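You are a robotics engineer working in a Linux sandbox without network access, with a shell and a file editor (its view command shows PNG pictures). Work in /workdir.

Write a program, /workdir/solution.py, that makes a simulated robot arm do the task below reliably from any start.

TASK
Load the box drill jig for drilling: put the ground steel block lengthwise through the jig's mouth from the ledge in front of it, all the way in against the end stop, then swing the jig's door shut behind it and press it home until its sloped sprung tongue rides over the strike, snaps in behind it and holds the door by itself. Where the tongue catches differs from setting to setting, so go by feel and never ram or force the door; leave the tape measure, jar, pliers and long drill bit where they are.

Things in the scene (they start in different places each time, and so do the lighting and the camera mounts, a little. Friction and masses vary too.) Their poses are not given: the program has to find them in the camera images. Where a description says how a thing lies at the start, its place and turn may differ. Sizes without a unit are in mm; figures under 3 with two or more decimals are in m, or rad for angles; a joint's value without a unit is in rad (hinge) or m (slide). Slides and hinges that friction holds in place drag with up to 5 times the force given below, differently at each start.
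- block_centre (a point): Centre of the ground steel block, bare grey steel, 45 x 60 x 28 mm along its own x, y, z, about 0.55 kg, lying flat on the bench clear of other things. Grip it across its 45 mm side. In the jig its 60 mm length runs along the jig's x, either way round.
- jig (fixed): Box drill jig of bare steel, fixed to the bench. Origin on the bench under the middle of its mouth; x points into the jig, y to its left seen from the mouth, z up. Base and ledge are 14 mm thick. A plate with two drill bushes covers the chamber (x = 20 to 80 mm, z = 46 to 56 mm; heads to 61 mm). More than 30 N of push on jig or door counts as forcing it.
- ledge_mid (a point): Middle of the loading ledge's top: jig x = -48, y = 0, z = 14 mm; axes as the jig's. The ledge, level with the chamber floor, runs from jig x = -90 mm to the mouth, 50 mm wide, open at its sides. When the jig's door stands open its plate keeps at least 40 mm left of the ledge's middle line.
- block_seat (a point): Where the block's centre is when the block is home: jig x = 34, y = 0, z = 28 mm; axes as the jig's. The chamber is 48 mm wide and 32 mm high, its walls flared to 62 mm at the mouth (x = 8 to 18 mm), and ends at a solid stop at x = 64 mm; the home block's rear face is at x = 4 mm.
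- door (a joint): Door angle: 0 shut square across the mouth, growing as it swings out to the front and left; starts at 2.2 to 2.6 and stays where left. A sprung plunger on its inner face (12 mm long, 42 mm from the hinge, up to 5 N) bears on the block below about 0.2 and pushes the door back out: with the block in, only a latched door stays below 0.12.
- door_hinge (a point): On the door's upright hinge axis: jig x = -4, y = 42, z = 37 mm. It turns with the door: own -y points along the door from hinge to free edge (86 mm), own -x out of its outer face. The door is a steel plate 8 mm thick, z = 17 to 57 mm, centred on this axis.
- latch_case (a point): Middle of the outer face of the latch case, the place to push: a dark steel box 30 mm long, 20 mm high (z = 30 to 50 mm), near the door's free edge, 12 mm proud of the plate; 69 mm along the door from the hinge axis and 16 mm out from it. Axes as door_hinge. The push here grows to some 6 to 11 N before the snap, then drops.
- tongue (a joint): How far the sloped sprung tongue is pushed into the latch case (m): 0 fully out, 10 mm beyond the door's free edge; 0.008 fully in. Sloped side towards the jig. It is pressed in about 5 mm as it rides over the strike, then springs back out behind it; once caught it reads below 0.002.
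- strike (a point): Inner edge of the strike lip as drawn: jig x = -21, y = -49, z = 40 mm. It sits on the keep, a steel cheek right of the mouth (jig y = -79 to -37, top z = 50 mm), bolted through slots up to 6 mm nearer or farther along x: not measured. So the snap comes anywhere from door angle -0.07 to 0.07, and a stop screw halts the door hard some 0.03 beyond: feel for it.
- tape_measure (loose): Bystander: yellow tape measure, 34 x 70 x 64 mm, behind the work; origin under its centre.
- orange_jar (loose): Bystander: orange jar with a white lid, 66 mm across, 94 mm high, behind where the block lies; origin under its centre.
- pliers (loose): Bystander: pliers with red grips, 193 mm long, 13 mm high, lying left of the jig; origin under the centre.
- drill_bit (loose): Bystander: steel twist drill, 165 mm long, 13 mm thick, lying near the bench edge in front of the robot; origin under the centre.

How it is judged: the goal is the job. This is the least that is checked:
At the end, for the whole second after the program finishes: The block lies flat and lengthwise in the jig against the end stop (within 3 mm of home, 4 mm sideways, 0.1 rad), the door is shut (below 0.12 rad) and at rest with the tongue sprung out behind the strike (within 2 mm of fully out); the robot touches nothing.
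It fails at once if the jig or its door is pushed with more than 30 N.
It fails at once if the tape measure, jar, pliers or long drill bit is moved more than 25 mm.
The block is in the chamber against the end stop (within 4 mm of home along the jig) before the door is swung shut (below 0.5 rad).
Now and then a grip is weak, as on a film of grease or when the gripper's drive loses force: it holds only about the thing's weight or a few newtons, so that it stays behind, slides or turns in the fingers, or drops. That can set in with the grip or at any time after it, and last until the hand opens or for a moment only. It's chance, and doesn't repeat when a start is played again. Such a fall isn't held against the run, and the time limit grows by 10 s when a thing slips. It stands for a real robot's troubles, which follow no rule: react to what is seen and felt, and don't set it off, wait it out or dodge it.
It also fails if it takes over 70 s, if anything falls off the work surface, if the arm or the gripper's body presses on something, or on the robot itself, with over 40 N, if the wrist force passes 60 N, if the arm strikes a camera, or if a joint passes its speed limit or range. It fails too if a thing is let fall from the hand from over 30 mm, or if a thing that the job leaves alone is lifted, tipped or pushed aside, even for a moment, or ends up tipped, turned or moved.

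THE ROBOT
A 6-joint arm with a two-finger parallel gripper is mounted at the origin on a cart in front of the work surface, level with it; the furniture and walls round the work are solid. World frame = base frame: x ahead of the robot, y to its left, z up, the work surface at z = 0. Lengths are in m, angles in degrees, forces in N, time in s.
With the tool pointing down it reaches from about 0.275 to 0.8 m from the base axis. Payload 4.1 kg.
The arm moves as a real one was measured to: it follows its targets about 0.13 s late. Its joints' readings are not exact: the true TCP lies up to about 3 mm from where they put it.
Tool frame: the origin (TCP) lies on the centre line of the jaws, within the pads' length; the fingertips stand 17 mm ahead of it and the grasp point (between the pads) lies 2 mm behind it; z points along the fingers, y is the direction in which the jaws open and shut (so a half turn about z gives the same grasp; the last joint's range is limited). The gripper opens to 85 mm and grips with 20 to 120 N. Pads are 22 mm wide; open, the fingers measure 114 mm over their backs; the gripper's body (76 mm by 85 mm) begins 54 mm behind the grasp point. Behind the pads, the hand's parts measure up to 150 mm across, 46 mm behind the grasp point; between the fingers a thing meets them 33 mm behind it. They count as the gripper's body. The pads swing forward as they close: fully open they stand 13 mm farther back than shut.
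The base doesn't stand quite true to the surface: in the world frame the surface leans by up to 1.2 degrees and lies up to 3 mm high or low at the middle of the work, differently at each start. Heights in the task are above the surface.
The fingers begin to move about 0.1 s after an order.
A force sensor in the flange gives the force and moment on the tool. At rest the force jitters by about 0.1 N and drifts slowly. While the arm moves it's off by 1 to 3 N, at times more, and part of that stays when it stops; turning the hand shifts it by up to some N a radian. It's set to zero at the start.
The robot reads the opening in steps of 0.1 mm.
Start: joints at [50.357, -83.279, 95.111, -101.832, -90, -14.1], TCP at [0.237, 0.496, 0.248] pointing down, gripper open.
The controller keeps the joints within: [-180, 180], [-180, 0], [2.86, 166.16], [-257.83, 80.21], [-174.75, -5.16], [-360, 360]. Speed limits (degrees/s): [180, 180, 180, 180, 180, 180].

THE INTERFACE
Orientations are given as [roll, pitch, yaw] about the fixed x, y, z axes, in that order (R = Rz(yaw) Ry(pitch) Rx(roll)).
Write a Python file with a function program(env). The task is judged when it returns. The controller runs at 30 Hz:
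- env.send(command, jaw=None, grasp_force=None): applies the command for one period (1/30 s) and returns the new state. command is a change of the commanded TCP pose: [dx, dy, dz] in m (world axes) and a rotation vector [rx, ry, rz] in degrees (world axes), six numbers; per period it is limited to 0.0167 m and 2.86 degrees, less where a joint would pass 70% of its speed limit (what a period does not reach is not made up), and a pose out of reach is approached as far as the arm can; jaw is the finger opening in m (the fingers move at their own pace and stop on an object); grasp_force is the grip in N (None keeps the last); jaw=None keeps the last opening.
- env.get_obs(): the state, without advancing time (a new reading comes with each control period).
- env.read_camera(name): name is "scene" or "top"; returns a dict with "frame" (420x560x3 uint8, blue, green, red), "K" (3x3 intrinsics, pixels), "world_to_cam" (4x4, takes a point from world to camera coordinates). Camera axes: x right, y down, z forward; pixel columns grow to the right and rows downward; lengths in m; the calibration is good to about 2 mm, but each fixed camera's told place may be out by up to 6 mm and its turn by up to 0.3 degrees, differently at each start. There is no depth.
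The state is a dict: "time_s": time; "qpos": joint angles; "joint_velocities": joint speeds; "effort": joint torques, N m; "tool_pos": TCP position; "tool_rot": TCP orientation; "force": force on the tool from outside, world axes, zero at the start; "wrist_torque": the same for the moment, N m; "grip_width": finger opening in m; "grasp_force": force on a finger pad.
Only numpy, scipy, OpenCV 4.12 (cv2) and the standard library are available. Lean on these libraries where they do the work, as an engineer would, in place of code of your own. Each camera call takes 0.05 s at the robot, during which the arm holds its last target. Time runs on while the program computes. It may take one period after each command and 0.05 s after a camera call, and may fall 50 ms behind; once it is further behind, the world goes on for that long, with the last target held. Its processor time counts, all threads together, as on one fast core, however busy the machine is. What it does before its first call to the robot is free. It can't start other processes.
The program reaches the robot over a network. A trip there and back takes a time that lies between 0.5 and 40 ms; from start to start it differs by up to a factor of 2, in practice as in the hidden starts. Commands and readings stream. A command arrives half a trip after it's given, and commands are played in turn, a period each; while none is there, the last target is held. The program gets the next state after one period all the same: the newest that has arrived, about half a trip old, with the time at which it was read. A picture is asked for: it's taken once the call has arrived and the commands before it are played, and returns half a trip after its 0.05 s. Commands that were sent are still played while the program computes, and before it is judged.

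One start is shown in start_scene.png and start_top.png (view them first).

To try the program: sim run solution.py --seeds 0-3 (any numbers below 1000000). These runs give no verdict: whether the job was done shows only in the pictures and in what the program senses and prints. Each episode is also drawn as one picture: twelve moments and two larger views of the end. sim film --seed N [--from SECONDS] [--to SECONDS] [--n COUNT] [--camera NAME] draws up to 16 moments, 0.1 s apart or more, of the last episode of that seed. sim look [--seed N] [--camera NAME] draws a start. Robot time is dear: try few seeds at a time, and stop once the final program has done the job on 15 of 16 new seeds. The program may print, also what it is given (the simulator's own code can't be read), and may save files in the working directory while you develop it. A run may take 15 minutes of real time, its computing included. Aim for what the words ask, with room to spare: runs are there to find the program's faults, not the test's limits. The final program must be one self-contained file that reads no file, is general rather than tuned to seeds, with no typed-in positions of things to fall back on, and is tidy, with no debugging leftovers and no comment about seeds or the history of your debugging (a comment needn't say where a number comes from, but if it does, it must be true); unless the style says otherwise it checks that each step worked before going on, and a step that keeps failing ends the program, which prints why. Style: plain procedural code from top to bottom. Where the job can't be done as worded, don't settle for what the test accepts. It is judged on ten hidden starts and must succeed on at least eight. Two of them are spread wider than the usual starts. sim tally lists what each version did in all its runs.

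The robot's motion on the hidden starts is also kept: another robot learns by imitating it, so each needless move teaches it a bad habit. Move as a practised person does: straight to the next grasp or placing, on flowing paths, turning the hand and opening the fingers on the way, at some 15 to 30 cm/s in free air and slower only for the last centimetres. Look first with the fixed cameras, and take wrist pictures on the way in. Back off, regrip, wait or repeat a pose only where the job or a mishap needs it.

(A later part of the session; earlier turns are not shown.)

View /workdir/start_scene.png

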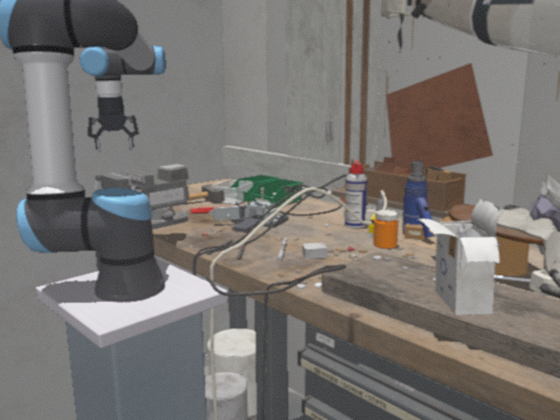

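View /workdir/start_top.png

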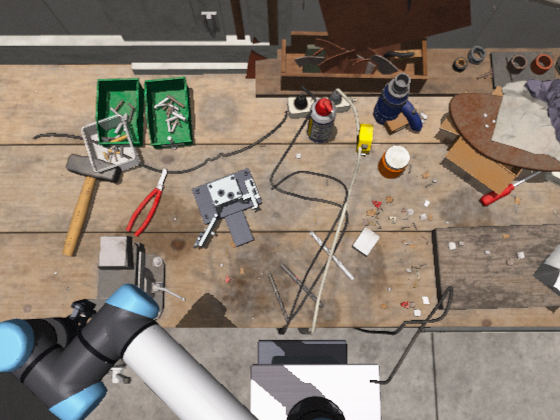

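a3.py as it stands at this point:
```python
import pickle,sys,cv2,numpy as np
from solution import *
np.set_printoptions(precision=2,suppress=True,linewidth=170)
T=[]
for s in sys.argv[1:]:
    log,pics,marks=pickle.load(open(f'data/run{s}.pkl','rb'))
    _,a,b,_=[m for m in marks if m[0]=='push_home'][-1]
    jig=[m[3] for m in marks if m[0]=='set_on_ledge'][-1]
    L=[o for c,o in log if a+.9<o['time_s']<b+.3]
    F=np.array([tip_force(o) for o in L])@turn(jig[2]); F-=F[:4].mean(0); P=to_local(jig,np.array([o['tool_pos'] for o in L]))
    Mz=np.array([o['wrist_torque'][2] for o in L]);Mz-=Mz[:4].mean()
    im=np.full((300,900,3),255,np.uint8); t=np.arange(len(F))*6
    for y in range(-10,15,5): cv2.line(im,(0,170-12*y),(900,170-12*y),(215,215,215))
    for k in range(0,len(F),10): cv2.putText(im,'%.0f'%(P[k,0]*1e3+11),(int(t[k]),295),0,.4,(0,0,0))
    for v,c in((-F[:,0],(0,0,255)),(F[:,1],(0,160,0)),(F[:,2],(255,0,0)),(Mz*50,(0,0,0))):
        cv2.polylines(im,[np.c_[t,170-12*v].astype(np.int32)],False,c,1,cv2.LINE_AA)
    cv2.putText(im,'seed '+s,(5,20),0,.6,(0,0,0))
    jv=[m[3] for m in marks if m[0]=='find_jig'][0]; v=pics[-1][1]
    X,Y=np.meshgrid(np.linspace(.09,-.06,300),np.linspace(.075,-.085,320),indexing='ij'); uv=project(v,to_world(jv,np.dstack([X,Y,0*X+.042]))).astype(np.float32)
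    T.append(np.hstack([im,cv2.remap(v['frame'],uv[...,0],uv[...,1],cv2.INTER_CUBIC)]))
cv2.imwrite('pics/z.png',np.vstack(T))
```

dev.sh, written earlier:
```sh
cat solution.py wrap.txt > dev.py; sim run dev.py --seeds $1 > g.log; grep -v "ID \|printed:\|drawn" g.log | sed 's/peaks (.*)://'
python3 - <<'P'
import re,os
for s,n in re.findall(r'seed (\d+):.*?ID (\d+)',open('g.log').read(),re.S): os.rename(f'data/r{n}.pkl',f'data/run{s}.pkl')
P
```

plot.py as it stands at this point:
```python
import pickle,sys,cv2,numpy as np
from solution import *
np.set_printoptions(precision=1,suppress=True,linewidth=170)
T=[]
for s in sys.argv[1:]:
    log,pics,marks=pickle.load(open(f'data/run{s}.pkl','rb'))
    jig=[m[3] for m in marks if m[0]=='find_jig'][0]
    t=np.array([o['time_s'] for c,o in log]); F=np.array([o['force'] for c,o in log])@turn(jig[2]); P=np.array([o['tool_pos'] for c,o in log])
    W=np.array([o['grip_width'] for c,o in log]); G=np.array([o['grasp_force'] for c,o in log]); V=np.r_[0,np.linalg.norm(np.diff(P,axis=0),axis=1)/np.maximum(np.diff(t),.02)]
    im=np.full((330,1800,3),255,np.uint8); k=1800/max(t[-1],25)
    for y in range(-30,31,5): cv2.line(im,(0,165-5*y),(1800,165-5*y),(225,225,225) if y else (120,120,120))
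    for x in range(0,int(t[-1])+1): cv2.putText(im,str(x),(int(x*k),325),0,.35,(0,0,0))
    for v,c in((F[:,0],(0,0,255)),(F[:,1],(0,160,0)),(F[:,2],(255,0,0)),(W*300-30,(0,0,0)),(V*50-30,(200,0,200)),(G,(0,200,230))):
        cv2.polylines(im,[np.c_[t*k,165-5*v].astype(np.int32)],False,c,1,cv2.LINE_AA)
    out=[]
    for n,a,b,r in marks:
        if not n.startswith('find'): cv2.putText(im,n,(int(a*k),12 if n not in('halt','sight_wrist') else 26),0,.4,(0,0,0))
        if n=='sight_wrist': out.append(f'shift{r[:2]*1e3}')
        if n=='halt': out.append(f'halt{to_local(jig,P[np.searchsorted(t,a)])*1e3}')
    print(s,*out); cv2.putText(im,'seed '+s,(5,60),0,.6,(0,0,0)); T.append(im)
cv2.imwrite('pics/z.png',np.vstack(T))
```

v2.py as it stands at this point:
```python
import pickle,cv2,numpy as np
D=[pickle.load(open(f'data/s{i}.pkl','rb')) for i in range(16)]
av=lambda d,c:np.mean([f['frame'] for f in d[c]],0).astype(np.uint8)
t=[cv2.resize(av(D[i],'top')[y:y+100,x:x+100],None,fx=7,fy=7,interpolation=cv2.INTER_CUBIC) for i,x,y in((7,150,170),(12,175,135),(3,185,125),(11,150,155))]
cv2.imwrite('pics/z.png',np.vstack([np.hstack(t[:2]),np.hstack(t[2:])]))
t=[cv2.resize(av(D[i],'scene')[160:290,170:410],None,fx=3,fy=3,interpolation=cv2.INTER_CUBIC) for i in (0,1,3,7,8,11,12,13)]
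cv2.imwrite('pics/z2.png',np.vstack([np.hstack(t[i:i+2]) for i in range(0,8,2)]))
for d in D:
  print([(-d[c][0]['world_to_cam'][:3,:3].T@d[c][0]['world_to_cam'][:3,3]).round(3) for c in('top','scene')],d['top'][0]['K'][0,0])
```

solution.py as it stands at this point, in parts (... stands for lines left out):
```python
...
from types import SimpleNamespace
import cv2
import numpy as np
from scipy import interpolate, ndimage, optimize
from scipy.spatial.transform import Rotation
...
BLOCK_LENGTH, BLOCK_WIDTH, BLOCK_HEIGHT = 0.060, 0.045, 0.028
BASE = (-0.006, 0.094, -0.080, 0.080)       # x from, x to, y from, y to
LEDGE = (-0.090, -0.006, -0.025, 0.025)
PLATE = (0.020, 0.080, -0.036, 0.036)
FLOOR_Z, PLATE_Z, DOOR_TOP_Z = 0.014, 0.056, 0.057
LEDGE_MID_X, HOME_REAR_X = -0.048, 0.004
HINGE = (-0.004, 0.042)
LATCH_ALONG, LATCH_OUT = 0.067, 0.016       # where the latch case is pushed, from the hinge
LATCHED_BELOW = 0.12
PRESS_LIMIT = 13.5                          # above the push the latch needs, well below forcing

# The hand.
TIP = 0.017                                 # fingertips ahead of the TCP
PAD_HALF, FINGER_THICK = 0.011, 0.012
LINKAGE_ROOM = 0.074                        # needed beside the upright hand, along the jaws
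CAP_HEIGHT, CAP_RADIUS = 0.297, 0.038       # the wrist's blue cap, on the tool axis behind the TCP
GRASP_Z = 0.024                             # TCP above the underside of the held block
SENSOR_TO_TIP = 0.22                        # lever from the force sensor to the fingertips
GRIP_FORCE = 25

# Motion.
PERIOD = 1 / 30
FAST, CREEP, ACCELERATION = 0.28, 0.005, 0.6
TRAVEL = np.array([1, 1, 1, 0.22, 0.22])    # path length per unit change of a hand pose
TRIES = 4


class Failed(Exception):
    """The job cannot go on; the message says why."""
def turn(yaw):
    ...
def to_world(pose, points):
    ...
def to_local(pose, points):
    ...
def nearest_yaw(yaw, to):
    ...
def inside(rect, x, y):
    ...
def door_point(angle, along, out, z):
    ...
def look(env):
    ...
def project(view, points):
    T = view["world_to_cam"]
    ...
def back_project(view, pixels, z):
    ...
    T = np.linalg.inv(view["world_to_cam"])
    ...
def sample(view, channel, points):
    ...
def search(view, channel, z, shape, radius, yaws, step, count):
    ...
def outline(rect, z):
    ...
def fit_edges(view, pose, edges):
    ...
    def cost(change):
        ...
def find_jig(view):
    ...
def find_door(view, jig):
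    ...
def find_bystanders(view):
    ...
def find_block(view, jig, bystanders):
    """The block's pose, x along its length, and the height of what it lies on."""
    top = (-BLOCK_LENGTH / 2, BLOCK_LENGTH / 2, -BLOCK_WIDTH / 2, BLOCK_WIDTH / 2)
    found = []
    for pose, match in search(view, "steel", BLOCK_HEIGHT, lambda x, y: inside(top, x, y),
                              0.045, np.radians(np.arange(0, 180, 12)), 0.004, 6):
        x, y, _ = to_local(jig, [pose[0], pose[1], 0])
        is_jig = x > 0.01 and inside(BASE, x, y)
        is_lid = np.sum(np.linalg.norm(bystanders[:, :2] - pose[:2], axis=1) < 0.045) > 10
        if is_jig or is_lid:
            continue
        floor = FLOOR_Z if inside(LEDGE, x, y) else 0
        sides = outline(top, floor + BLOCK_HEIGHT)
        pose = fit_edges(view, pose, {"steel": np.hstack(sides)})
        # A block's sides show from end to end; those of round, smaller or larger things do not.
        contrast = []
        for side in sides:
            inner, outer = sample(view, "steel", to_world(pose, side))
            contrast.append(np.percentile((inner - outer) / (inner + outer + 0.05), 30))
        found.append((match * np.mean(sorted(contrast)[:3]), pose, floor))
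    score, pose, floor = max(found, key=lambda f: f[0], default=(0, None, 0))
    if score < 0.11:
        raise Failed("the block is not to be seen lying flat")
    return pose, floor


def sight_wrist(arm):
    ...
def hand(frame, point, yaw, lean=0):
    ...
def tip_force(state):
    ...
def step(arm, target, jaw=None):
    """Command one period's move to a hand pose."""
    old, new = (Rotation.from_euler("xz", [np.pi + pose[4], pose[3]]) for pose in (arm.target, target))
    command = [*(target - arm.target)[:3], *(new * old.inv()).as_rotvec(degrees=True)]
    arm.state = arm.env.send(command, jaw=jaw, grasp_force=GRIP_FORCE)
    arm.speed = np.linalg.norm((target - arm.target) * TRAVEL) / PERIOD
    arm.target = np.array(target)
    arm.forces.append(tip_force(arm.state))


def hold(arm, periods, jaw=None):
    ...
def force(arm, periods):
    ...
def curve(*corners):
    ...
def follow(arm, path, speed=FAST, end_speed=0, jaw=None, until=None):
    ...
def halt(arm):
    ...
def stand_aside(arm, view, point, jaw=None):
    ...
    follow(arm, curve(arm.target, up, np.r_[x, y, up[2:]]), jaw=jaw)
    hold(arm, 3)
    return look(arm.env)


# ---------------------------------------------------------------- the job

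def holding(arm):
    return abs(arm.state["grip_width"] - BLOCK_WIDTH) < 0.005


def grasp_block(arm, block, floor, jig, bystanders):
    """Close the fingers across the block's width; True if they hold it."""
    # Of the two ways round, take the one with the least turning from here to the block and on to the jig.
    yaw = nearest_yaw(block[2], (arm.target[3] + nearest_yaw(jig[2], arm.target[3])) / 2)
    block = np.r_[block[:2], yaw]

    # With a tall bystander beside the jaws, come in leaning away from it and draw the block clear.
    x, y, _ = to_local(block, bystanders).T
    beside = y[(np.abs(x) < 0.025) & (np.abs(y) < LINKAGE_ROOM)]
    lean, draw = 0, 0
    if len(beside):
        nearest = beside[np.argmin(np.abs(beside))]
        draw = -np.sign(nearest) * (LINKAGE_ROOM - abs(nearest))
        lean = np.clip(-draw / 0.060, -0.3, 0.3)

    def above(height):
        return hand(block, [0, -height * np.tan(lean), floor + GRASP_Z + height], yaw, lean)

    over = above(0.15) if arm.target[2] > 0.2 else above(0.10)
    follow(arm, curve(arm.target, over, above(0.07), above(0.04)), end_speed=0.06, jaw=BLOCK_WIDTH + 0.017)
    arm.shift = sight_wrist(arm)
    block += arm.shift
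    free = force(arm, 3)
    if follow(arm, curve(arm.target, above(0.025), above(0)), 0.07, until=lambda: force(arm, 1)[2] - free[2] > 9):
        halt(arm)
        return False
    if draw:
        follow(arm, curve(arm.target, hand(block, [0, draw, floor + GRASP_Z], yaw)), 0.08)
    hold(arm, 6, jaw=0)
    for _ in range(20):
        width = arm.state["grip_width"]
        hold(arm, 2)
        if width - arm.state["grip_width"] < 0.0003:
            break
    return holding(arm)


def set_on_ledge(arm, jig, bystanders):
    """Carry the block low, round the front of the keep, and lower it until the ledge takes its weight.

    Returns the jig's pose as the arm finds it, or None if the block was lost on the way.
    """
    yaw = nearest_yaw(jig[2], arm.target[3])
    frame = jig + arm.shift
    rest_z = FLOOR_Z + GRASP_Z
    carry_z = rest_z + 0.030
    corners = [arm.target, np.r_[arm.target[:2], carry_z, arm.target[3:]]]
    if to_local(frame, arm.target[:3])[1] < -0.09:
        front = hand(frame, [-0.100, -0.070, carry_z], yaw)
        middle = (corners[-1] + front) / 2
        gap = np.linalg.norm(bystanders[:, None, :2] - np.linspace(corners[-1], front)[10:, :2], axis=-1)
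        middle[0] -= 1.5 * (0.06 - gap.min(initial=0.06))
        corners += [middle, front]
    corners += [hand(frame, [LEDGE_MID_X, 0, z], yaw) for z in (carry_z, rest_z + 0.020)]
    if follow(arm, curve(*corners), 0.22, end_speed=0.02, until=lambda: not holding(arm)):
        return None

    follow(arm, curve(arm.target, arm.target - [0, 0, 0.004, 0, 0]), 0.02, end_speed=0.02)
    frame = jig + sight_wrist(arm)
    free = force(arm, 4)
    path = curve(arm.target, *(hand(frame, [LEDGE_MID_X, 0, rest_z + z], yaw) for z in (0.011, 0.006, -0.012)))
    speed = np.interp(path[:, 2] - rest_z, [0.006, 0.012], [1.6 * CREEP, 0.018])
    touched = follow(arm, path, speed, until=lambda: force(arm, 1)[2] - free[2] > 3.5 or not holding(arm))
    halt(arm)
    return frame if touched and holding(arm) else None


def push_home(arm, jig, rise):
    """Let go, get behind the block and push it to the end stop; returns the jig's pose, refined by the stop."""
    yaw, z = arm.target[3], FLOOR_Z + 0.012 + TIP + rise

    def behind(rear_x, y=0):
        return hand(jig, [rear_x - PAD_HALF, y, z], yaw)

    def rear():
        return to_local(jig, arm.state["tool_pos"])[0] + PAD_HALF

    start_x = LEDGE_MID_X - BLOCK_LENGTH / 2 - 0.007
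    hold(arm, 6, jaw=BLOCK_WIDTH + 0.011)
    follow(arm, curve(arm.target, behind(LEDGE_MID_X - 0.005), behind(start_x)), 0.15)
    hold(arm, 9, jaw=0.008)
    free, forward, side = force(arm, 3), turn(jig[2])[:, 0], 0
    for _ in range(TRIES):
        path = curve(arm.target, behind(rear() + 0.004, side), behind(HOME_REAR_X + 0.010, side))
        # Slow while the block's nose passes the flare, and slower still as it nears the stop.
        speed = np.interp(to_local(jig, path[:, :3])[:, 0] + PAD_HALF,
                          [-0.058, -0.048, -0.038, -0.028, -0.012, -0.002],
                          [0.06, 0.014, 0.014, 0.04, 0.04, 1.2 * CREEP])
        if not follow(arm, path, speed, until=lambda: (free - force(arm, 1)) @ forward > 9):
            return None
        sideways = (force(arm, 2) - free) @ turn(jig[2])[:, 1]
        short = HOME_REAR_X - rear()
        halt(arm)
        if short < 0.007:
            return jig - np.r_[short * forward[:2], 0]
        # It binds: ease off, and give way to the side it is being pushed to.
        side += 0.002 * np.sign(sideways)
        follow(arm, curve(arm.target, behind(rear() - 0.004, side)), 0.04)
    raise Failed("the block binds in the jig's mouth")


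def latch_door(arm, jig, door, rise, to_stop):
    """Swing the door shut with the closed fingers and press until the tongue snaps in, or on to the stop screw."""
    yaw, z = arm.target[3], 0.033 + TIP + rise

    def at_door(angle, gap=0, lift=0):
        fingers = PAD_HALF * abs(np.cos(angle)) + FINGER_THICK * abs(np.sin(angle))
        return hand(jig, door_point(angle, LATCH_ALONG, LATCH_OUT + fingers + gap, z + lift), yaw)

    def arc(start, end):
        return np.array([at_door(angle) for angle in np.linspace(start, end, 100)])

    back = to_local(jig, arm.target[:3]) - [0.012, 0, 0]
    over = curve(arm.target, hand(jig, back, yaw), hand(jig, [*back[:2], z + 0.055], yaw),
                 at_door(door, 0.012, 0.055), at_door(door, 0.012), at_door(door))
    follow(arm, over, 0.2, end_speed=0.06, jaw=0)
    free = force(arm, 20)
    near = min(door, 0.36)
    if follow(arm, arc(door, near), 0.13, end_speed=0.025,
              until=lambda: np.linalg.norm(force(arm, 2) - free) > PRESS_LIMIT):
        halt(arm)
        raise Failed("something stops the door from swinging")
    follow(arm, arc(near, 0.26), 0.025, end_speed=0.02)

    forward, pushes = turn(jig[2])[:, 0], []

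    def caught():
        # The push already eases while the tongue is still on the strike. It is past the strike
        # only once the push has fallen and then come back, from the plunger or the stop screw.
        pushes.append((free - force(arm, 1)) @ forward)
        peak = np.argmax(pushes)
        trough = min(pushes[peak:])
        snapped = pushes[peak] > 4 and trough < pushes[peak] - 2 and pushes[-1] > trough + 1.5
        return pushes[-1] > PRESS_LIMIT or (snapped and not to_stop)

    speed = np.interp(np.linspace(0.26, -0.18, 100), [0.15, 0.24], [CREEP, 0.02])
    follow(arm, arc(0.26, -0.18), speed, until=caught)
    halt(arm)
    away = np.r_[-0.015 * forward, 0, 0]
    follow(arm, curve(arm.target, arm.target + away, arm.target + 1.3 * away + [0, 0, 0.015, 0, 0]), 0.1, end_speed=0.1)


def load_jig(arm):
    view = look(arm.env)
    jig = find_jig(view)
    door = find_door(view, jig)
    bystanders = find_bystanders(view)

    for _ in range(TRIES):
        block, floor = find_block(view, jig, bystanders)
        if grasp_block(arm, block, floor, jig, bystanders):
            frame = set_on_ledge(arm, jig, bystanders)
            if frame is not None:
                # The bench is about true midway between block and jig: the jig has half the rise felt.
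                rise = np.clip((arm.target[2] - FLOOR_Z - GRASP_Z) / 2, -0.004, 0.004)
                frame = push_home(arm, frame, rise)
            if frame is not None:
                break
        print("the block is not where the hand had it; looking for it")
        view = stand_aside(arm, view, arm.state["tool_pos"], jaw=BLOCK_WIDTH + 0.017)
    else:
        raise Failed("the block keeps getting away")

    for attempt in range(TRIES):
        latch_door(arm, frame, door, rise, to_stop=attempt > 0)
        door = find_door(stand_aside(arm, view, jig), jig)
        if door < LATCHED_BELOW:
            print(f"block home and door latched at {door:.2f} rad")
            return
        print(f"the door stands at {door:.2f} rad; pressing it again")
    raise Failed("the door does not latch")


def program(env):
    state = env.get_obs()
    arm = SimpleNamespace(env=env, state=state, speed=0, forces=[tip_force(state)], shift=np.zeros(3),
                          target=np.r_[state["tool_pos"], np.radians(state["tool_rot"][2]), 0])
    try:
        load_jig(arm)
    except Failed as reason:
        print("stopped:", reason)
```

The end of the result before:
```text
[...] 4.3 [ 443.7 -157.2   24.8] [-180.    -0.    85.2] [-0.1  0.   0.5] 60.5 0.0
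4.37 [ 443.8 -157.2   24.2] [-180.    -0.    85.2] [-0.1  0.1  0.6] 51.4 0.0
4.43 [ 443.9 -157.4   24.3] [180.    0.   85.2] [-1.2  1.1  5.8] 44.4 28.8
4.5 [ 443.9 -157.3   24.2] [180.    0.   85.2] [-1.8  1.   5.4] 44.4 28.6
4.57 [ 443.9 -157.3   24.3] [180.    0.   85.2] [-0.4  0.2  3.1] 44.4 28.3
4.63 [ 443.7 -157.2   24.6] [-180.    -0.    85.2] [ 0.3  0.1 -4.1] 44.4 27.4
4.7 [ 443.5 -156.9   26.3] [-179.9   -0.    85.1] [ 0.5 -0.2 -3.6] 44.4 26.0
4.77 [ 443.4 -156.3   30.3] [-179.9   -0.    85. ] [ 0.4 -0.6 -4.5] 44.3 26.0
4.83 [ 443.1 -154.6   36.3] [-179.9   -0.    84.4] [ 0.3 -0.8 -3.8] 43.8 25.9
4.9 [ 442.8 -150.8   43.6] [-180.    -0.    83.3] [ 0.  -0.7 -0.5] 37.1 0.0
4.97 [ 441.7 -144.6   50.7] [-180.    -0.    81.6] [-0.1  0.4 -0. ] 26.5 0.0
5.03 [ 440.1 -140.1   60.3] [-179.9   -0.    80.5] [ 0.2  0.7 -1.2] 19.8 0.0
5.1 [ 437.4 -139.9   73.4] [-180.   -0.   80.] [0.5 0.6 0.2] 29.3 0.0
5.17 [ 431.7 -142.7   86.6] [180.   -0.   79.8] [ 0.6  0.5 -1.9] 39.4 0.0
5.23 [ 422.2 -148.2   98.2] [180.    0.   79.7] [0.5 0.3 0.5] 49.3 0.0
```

```bash
cd /workdir; python3 - <<'E'
s=open('solution.py').read()
def rep(a,b):
    global s
    assert s.count(a)==1,a
    s=s.replace(a,b)
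rep('0.297, 0.038','0.293, 0.038')
rep('''GRIP_FORCE = 25
''','''GRIP_FORCE, OPENING = 25, 0.062
''')
rep('''    arm.forces.append(tip_force(arm.state))
''','''    arm.forces.append(tip_force(arm.state))
    arm.pad_forces.append(arm.state["grasp_force"])
''')
rep('''    """The block's pose, x along its length, and the height of what it lies on."""''','''    """The block's pose (x along its length) and the height of what it lies on; the pose is None if unseen."""''')
rep('''    if score < 0.11:
        raise Failed("the block is not to be seen lying flat")
    return pose, floor
''','''    return pose if score > 0.11 else None, floor
''')
a=s.index('def holding(arm)'); 
s=s[:a]+'''def holding(arm):
    return abs(arm.state["grip_width"] - BLOCK_WIDTH) < 0.005 and max(arm.pad_forces[-6:]) > 0.3


def near_jig(jig, point):
    """Whether a hand working at this point may meet the ledge, keep or door."""
    return inside((-0.15, 0.15, -0.12, 0.18), *to_local(jig, [point[0], point[1], 0])[:2])


def grasp_block(arm, block, floor, jig, bystanders):
    """Close the fingers across the block's width; True if they hold it."""
    # Of the two ways round, take the one with the least turning from here to the block and on to the jig.
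    yaw = nearest_yaw(block[2], (arm.target[3] + nearest_yaw(jig[2], arm.target[3])) / 2)
    block = np.r_[block[:2], yaw]

    # With a tall bystander beside the jaws, come in leaning away from it and draw the block clear.
    x, y, _ = to_local(block, bystanders).T
    beside = y[(np.abs(x) < 0.025) & (np.abs(y) < LINKAGE_ROOM)]
    lean, draw = 0, 0
    if len(beside):
        nearest = beside[np.argmin(np.abs(beside))]
        draw = -np.sign(nearest) * (LINKAGE_ROOM - abs(nearest))
        lean = np.clip(-draw / 0.060, -0.3, 0.3)

    def above(height):
        return hand(block, [0, -height * np.tan(lean), floor + GRASP_Z + height], yaw, lean)

    path = curve(arm.target, above(0.15 if arm.target[2] > 0.2 else 0.10), above(0.07), above(0.045))
    to_go = np.linalg.norm(path[:, :3] - path[-1, :3], axis=1)
    follow(arm, path, np.interp(to_go, [0, 0.05, 0.16], [0.06, 0.11, FAST]), end_speed=0.06, jaw=OPENING)
    arm.shift = sight_wrist(arm)

    # Next to the jig a fingertip may land on it, so there the hand feels its way down.
    speed, touch = (0.014, 4.5) if near_jig(jig, block) else (0.07, 9)
    block += arm.shift
    free = force(arm, 4)
    if follow(arm, curve(arm.target, above(0.025), above(0)), speed,
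              until=lambda: force(arm, 1)[2] - free[2] > touch):
        halt(arm)
        follow(arm, curve(arm.target, arm.target + [0, 0, 0.004, 0, 0]))
    if draw:
        follow(arm, curve(arm.target, hand(block, [0, draw, arm.target[2]], yaw)), 0.08)

    hold(arm, 6, jaw=0)
    for _ in range(20):
        width = arm.state["grip_width"]
        hold(arm, 2)
        if width - arm.state["grip_width"] < 0.0003:
            break
    return holding(arm)


def carry_path(start, jig, yaw, rest_z, bystanders):
    """From the grasp to just over the ledge: low and round the front of the keep, or over it if already close."""
    close = near_jig(jig, start)
    z = rest_z + (0.050 if close else 0.030)
    corners = [start, np.r_[start[:2], z, start[3:]]]
    if not close:
        front = hand(jig, [-0.115, -0.090, z], yaw)
        middle = (corners[-1] + front) / 2
        gaps = np.linalg.norm(bystanders[:, None, :2] - np.linspace(corners[-1], front)[10:, :2], axis=-1)
        middle[0] -= 1.5 * (0.06 - gaps.min(initial=0.06))
        corners += [middle, front]
    return curve(*corners, *(hand(jig, [LEDGE_MID_X, 0, height], yaw) for height in (z, rest_z + 0.022)))


def set_on_ledge(arm, jig, rest_z, bystanders):
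    """Carry the block over the ledge and lower it until the ledge takes its weight; False if it is lost."""
    yaw = nearest_yaw(jig[2], arm.target[3])
    path = carry_path(arm.target, jig + arm.shift, yaw, rest_z, bystanders)
    if follow(arm, path, 0.22, end_speed=0.02, until=lambda: not holding(arm)):
        return False

    free = force(arm, 12)

    def landed_or_lost():
        return force(arm, 1)[2] - free[2] > 4 or not holding(arm)

    # The sighting is taken once the arm has stopped moving sideways.
    landed = follow(arm, curve(arm.target, arm.target - [0, 0, 0.004, 0, 0]), 0.02, end_speed=0.02,
                    until=landed_or_lost)
    if not landed:
        arm.shift = sight_wrist(arm)
        down = [hand(jig + arm.shift, [LEDGE_MID_X, 0, rest_z + z], yaw) for z in (0.014, 0.008, -0.014)]
        path = curve(arm.target, *down)
        landed = follow(arm, path, np.interp(path[:, 2] - rest_z, [0.006, 0.012], [0.008, 0.018]),
                        until=landed_or_lost)
    halt(arm)
    return landed and holding(arm)


def push_home(arm, jig, rise):
    """Let go, get behind the block and push it to the end stop; False if no block is met."""
    frame, yaw, z = jig + arm.shift, arm.target[3], FLOOR_Z + 0.012 + TIP + rise

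    def behind(rear_x, side=0):
        return hand(frame, [rear_x - PAD_HALF, side, z], yaw)

    start_x = LEDGE_MID_X - BLOCK_LENGTH / 2 - 0.008
    hold(arm, 6, jaw=BLOCK_WIDTH + 0.011)
    follow(arm, curve(arm.target, behind(LEDGE_MID_X - 0.005), behind(start_x)), 0.15)
    hold(arm, 9, jaw=0.008)

    free, rear_x, side, binds = force(arm, 3), start_x, 0, 0
    while rear_x < HOME_REAR_X + 0.010:
        push, sideways, _ = (force(arm, 1) - free) @ turn(jig[2]) * [-1, 1, 1]
        if push > 9:
            halt(arm)
            rear_x = to_local(frame, arm.target[:3])[0] + PAD_HALF
            if rear_x > HOME_REAR_X - 0.005:
                arm.shift = arm.shift + turn(jig[2]) @ [rear_x - HOME_REAR_X, side, 0]
                return True
            binds += 1
            if binds == TRIES:
                raise Failed("the block binds in the jig's mouth")
            rear_x, side = rear_x - 0.003, side + 0.002 * np.sign(sideways)
            follow(arm, curve(arm.target, behind(rear_x, side)), 0.02)
            hold(arm, 4)
            continue
        # Slow while the nose passes the flare or the block rubs, and slower still near the stop.
        speed = np.interp(rear_x, [start_x, -0.076, -0.060, -0.050, -0.038, -0.028, -0.012, -0.002],
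                          [0.025, 0.06, 0.06, 0.014, 0.014, 0.04, 0.04, 0.006])
        if rear_x > -0.060 and (push > 4 or abs(sideways) > 0.7):
            speed = min(speed, 0.012)
        rear_x += speed * PERIOD
        # Give way sideways, so that the walls steer the block.
        if abs(sideways) > 0.3:
            side += np.clip(0.003 * sideways, -0.004, 0.004) * PERIOD
        step(arm, behind(rear_x, side))
    return False


def latch_door(arm, jig, door, rise, to_stop):
    """Swing the door shut with the closed fingers and press until the tongue snaps in, or on to the stop screw."""
    frame, yaw, z = jig + arm.shift, arm.target[3], 0.033 + TIP + rise
    forward = turn(jig[2])[:, 0]

    def at_door(angle, gap=0, lift=0):
        fingers = PAD_HALF * abs(np.cos(angle)) + FINGER_THICK * abs(np.sin(angle))
        return hand(frame, door_point(angle, LATCH_ALONG, LATCH_OUT + fingers + gap, z + lift), yaw)

    def swing(start, end, until):
        angles = np.linspace(start, end, 200)
        speed = np.interp(angles, [0.16, 0.24, 0.34, 0.60], [0.005, 0.02, 0.035, 0.14])
        return follow(arm, np.array([at_door(angle) for angle in angles]), speed, speed[-1], until=until)

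    start = max(door, 0.3)
    back = arm.target - np.r_[0.012 * forward, 0, 0]
    over = curve(arm.target, back, np.r_[back[:2], z + 0.055, back[3:]],
                 at_door(start, 0.012, 0.055), at_door(start, 0.012), at_door(start))
    follow(arm, over, 0.2, end_speed=0.06, jaw=0)
    free = force(arm, 20)
    if swing(start, 0.26, lambda: np.linalg.norm(force(arm, 2) - free) > PRESS_LIMIT):
        halt(arm)
        raise Failed("something stops the door from swinging")

    pushes = []

    def caught():
        # The push already eases while the tongue is still on the strike. It is past the strike
        # only once the push has fallen and then come back, from the plunger or the stop screw.
        pushes.append((free - force(arm, 1)) @ forward)
        peak = np.argmax(pushes)
        trough = min(pushes[peak:])
        snapped = pushes[peak] > 4 and trough < pushes[peak] - 2 and pushes[-1] > trough + 1.5
        return pushes[-1] > PRESS_LIMIT or (snapped and not to_stop)

    swing(0.26, -0.18, caught)
    halt(arm)
    back = arm.target - np.r_[0.018 * forward, 0, 0]
    follow(arm, curve(arm.target, back, back + [0, 0, 0.015, 0, 0]), 0.1, end_speed=0.1)


def load_jig(arm):
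    home = arm.target
    view = look(arm.env)
    jig = find_jig(view)
    door = find_door(view, jig)
    bystanders = find_bystanders(view)

    for _ in range(TRIES):
        block, floor = find_block(view, jig, bystanders)
        if block is None:
            # The arm may be hiding it; at the start pose it hides nothing of the bench.
            follow(arm, curve(arm.target, np.r_[arm.target[:2], home[2:]], home))
            block, floor = find_block(look(arm.env), jig, bystanders)
        if block is None:
            raise Failed("the block is not to be seen lying flat")
        if grasp_block(arm, block, floor, jig, bystanders):
            rest_z = arm.target[2] - floor + FLOOR_Z
            if set_on_ledge(arm, jig, rest_z, bystanders):
                # The bench is about true midway between block and jig, so the jig has half the rise felt.
                rise = np.clip((arm.target[2] - rest_z) / 2, -0.004, 0.004)
                if push_home(arm, jig, rise):
                    break
        print("the hand has lost the block; looking for it")
        view = stand_aside(arm, view, arm.state["tool_pos"], jaw=OPENING)
    else:
        raise Failed("the block keeps getting away")

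    for attempt in range(TRIES):
        latch_door(arm, jig, door, rise, to_stop=attempt > 0)
        door = find_door(stand_aside(arm, view, jig), jig)
        if door < LATCHED_BELOW:
            print(f"block home and door latched at {door:.2f} rad")
            return
        print(f"the door stands at {door:.2f} rad; pressing it again")
    raise Failed("the door does not latch")


def program(env):
    state = env.get_obs()
    arm = SimpleNamespace(
        env=env, state=state, forces=[tip_force(state)], pad_forces=[0],
        target=np.r_[state["tool_pos"], np.radians(state["tool_rot"][2]), 0], speed=0,
        shift=np.zeros(3),  # add to a pose seen by the top camera to get the pose the arm finds
    )
    try:
        load_jig(arm)
    except Failed as reason:
        print("stopped:", reason)
'''
rep('FAST, CREEP, ACCELERATION = 0.28, 0.005, 0.6','FAST, ACCELERATION = 0.28, 0.6')
open('solution.py','w').write(s)

w=open('wrap.txt').read()
w=w.replace("None if name in('stand_aside',) else r)","None if name=='stand_aside' else (a[1]+a[0].shift if r else None) if name in('set_on_ledge','push_home') else r)")
open('wrap.txt','w').write(w)
E
cat > t4.py <<'E'
from solution import *
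rng=np.random.default_rng(0); res=[]
keep=np.array([(x,y,0) for x in np.arange(-.033,.05,.002) for y in (-.049,-.057,-.066)])
shape=np.vstack([np.hstack(outline(r,0)).mean(0) for r in((-.03,.03,-.0225,.0225),(-.014,.014,-.04,.04))])
for i in range(150):
    jig=np.array([rng.uniform(.46,.69),rng.uniform(.07,.32),rng.uniform(-.45,.5)])
    st=np.array([rng.uniform(.37,.62),rng.uniform(-.29,-.10),.024,jig[2]+rng.uniform(-1.57,1.57),0])
    if near_jig(jig,st): continue
    p=carry_path(st,jig,jig[2],.038,np.zeros((0,3)))[::4]; K=to_world(jig,keep)
    d=min(np.linalg.norm(to_world(q[[0,1,3]],shape)[:,None]-K,axis=-1).min() for q in p); res.append(d)
print(np.sort(res)[:10].round(4),len(res))
E
python3 t4.py
# fault injection (development only): sideways error of +-5 mm at the ledge
cat > inj1.txt <<'E'

_sw=sight_wrist; _cnt=[0]
def sight_wrist(arm):
    _cnt[0]+=1; r=_sw(arm)
    return r+[0,(0.005 if int(abs(_E.pics[0][1]['world_to_cam'][0,3])*1e8)%2 else -0.005),0] if arm.target[1]>0 else r
E
sed -i 's/cat solution.py wrap.txt/cat solution.py $2 wrap.txt/' dev.sh; bash dev.sh 8-11 inj1.txt; python3 plot.py 8 9 10 11; python3 a3.py 8 9 10 11
```

View /workdir/pics/z.png

```text
[0.0056 0.0056 0.0056 0.0056 0.0056 0.0056 0.0056 0.0056 0.0056 0.0056] 150
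seed 8: ran (25.54 s)
   {'wrist_N': 12.96, 'joint_speed': 0.23}
    block home and door latched at -0.04 rad
seed 9: ran (25.13 s, 0.08 s of it while the program computed)
   {'wrist_N': 14.75, 'joint_speed': 0.33}
    block home and door latched at -0.03 rad
seed 10: ran (23.54 s)
   {'wrist_N': 12.56, 'joint_speed': 0.23}
    block home and door latched at 0.01 rad
seed 11: ran (24.59 s)
   {'wrist_N': 13.13, 'joint_speed': 0.32}
    block home and door latched at 0.05 rad
4 run
8 shift[1.3 4.9] shift[-1.1 -0.6] halt[-49.6  -0.3  37.4] halt[-6.8  2.7 42.5] halt[-28.1 -23.2  49.6]
9 shift[-5.5 -0.6] shift[-6.6 -4.7] halt[-55.8  -2.7  35.6] halt[-13.8   0.4  41.5] halt[-36.3 -24.9  48.7]
10 shift[1.8 0.5] shift[-0.1 -3.7] halt[-48.   -3.7  41. ] halt[-8.1 -2.5 44.3] halt[-32.2 -27.5  51.5]
11 shift[7.  1.9] shift[6.1 7.8] halt[-43.7   8.7  36.5] halt[ 0.3  6.2 42.3] halt[-27.1 -17.8  49.2]
```

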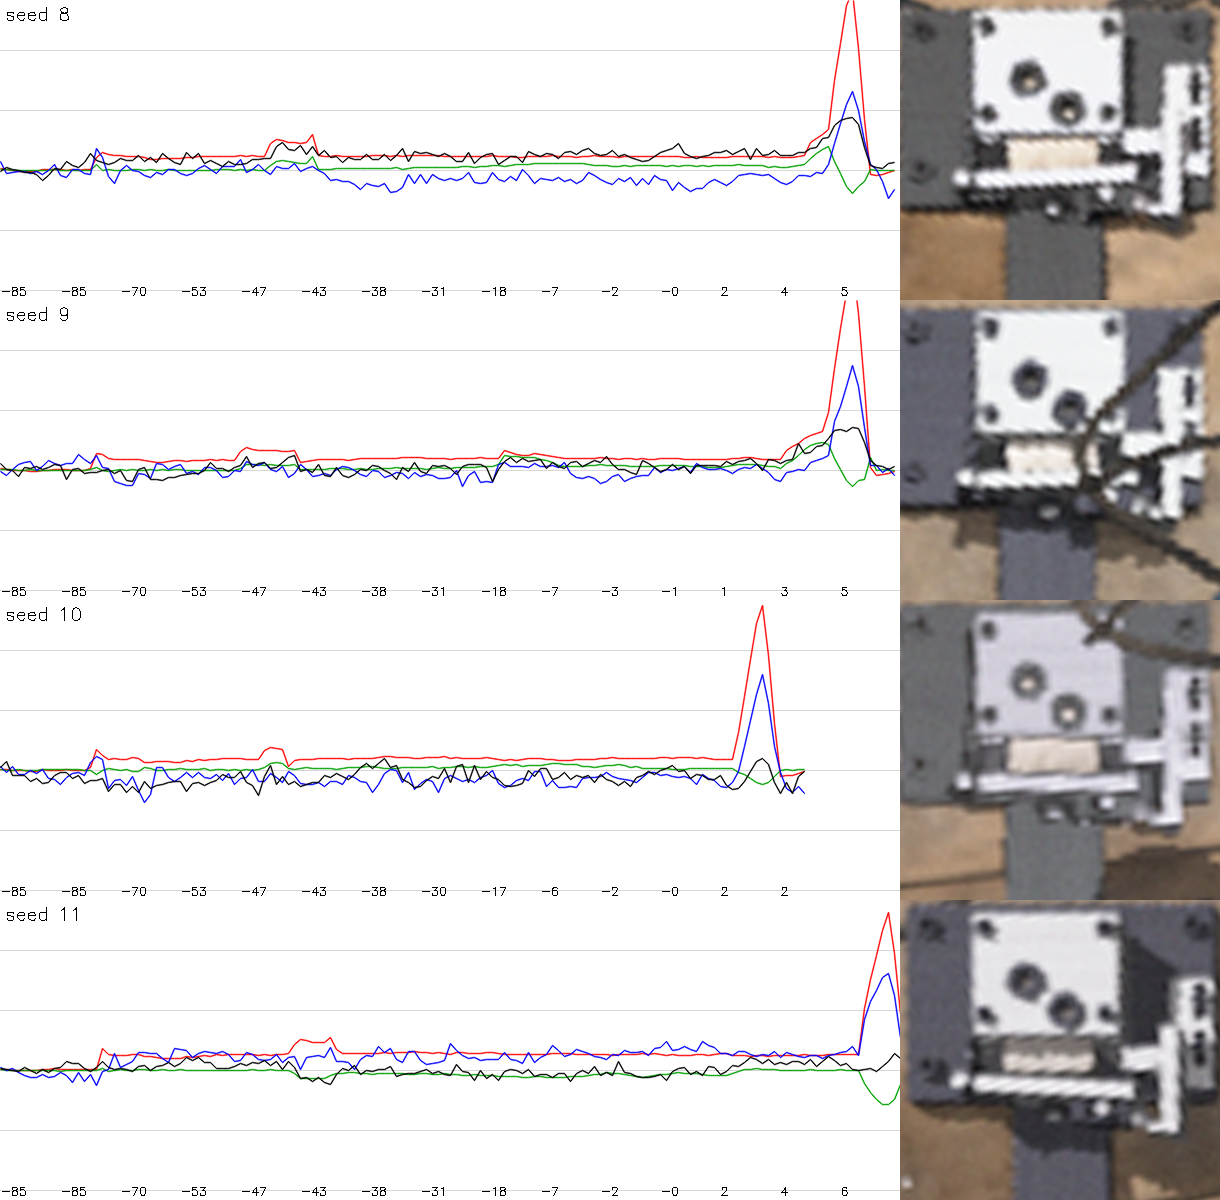

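```bash
cd /workdir; python3 - <<'E'
s=open('solution.py').read()
s=s.replace("corners += [middle, front]","corners += [middle, front, hand(jig, [-0.080, -0.010, z], yaw)]")
open('solution.py','w').write(s)
E
python3 t4.py
cat > inj2.txt <<'E'

_st=step; _d={'n':0}
def step(arm,target,jaw=None):
    jig=[m[3] for m in _marks if m[0]=='find_jig'][0]
    at={593:-.20,533:-.085,589:-.03,644:-.006,643:-.006,592:-.20,588:-.03,532:-.085}.get(int(jig[0]*1000),-.12)
    if _d['n']==0 and holding(arm) and arm.state['grasp_force']>10 and to_local(jig,arm.state['tool_pos'])[1]>at: _d['n']=1; print('drop at',at)
    if _d['n']:
        _d['n']+=1
        if _d['n']<5: jaw=0.048
        elif _d['n']==5 and jaw is None: jaw=0
    _st(arm,target,jaw)
E
bash dev.sh 12-15 inj2.txt; python3 plot.py 12 13 14 15; cat > a5.py <<'E'
import pickle,sys,cv2,numpy as np
T=[]
for s in sys.argv[1:]:
    log,pics,marks=pickle.load(open(f'data/run{s}.pkl','rb'))
    ts=[m[2] for m in marks if m[0]=='stand_aside']
    P=[p for o,p in pics if o['time_s'] in ts]; P=[pics[0][1],P[0],pics[-1][1]]
    T.append(np.hstack([cv2.resize(p['frame'][110:320,130:460],None,fx=1.8,fy=1.8,interpolation=cv2.INTER_CUBIC) for p in P]))
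cv2.imwrite('pics/z2.png',np.vstack(T))
E
python3 a5.py 12 13 14 15
```

View /workdir/pics/z2.png

View /workdir/pics/z.png

```text
[0.0095 0.0095 0.0095 0.0095 0.0095 0.0095 0.0095 0.0095 0.0095 0.0095] 150
seed 12: ran (31.95 s)
   {'wrist_N': 14.59, 'joint_speed': 0.33}
    drop at -0.03
    the hand has lost the block; looking for it
    block home and door latched at 0.04 rad
seed 13: stopped at 9.63 s: the force at the wrist passed 60 N (9.63 s)
   {'wrist_N': 61.36, 'joint_speed': 0.19}
    drop at -0.006
seed 14: ran (33.95 s)
   {'wrist_N': 17.0, 'joint_speed': 0.25}
    drop at -0.2
    the hand has lost the block; looking for it
    block home and door latched at -0.01 rad
seed 15: ran (31.44 s)
   {'wrist_N': 51.29, 'joint_speed': 0.23}
    drop at -0.085
    the hand has lost the block; looking for it
    block home and door latched at 0.00 rad
4 run
12 shift[ 2.7 -1.8] halt[-47.4  -2.5  62.9] shift[-0.5 -0.1] shift[-0.3 -0.4] halt[-48.6  -0.5  38.5] halt[-8.8 -0.3 43.3] halt[-34.3 -24.9  50.2]
13 shift[-2.4  1.7] halt[-53.    0.7  62.6]
14 shift[ 0.9 -3.9] shift[ 1.4 -4.7] shift[ 1.2 -4.9] halt[-48.6  -5.   37.4] halt[-7.3 -5.2 42.7] halt[-30.8 -30.4  49.6]
15 shift[0.1 0.1] shift[-0.4 -0.7] shift[-0.5 -0.3] halt[-48.6  -0.4  41.4] halt[-6.8 -0.5 44.7] halt[-30.5 -25.8  51.7]
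Traceback (most recent call last):
  File "/workdir/a5.py", line 6, in <module>
    P=[p for o,p in pics if o['time_s'] in ts]; P=[pics[0][1],P[0],pics[-1][1]]
                                                              ~^^^
IndexError: list index out of range
```

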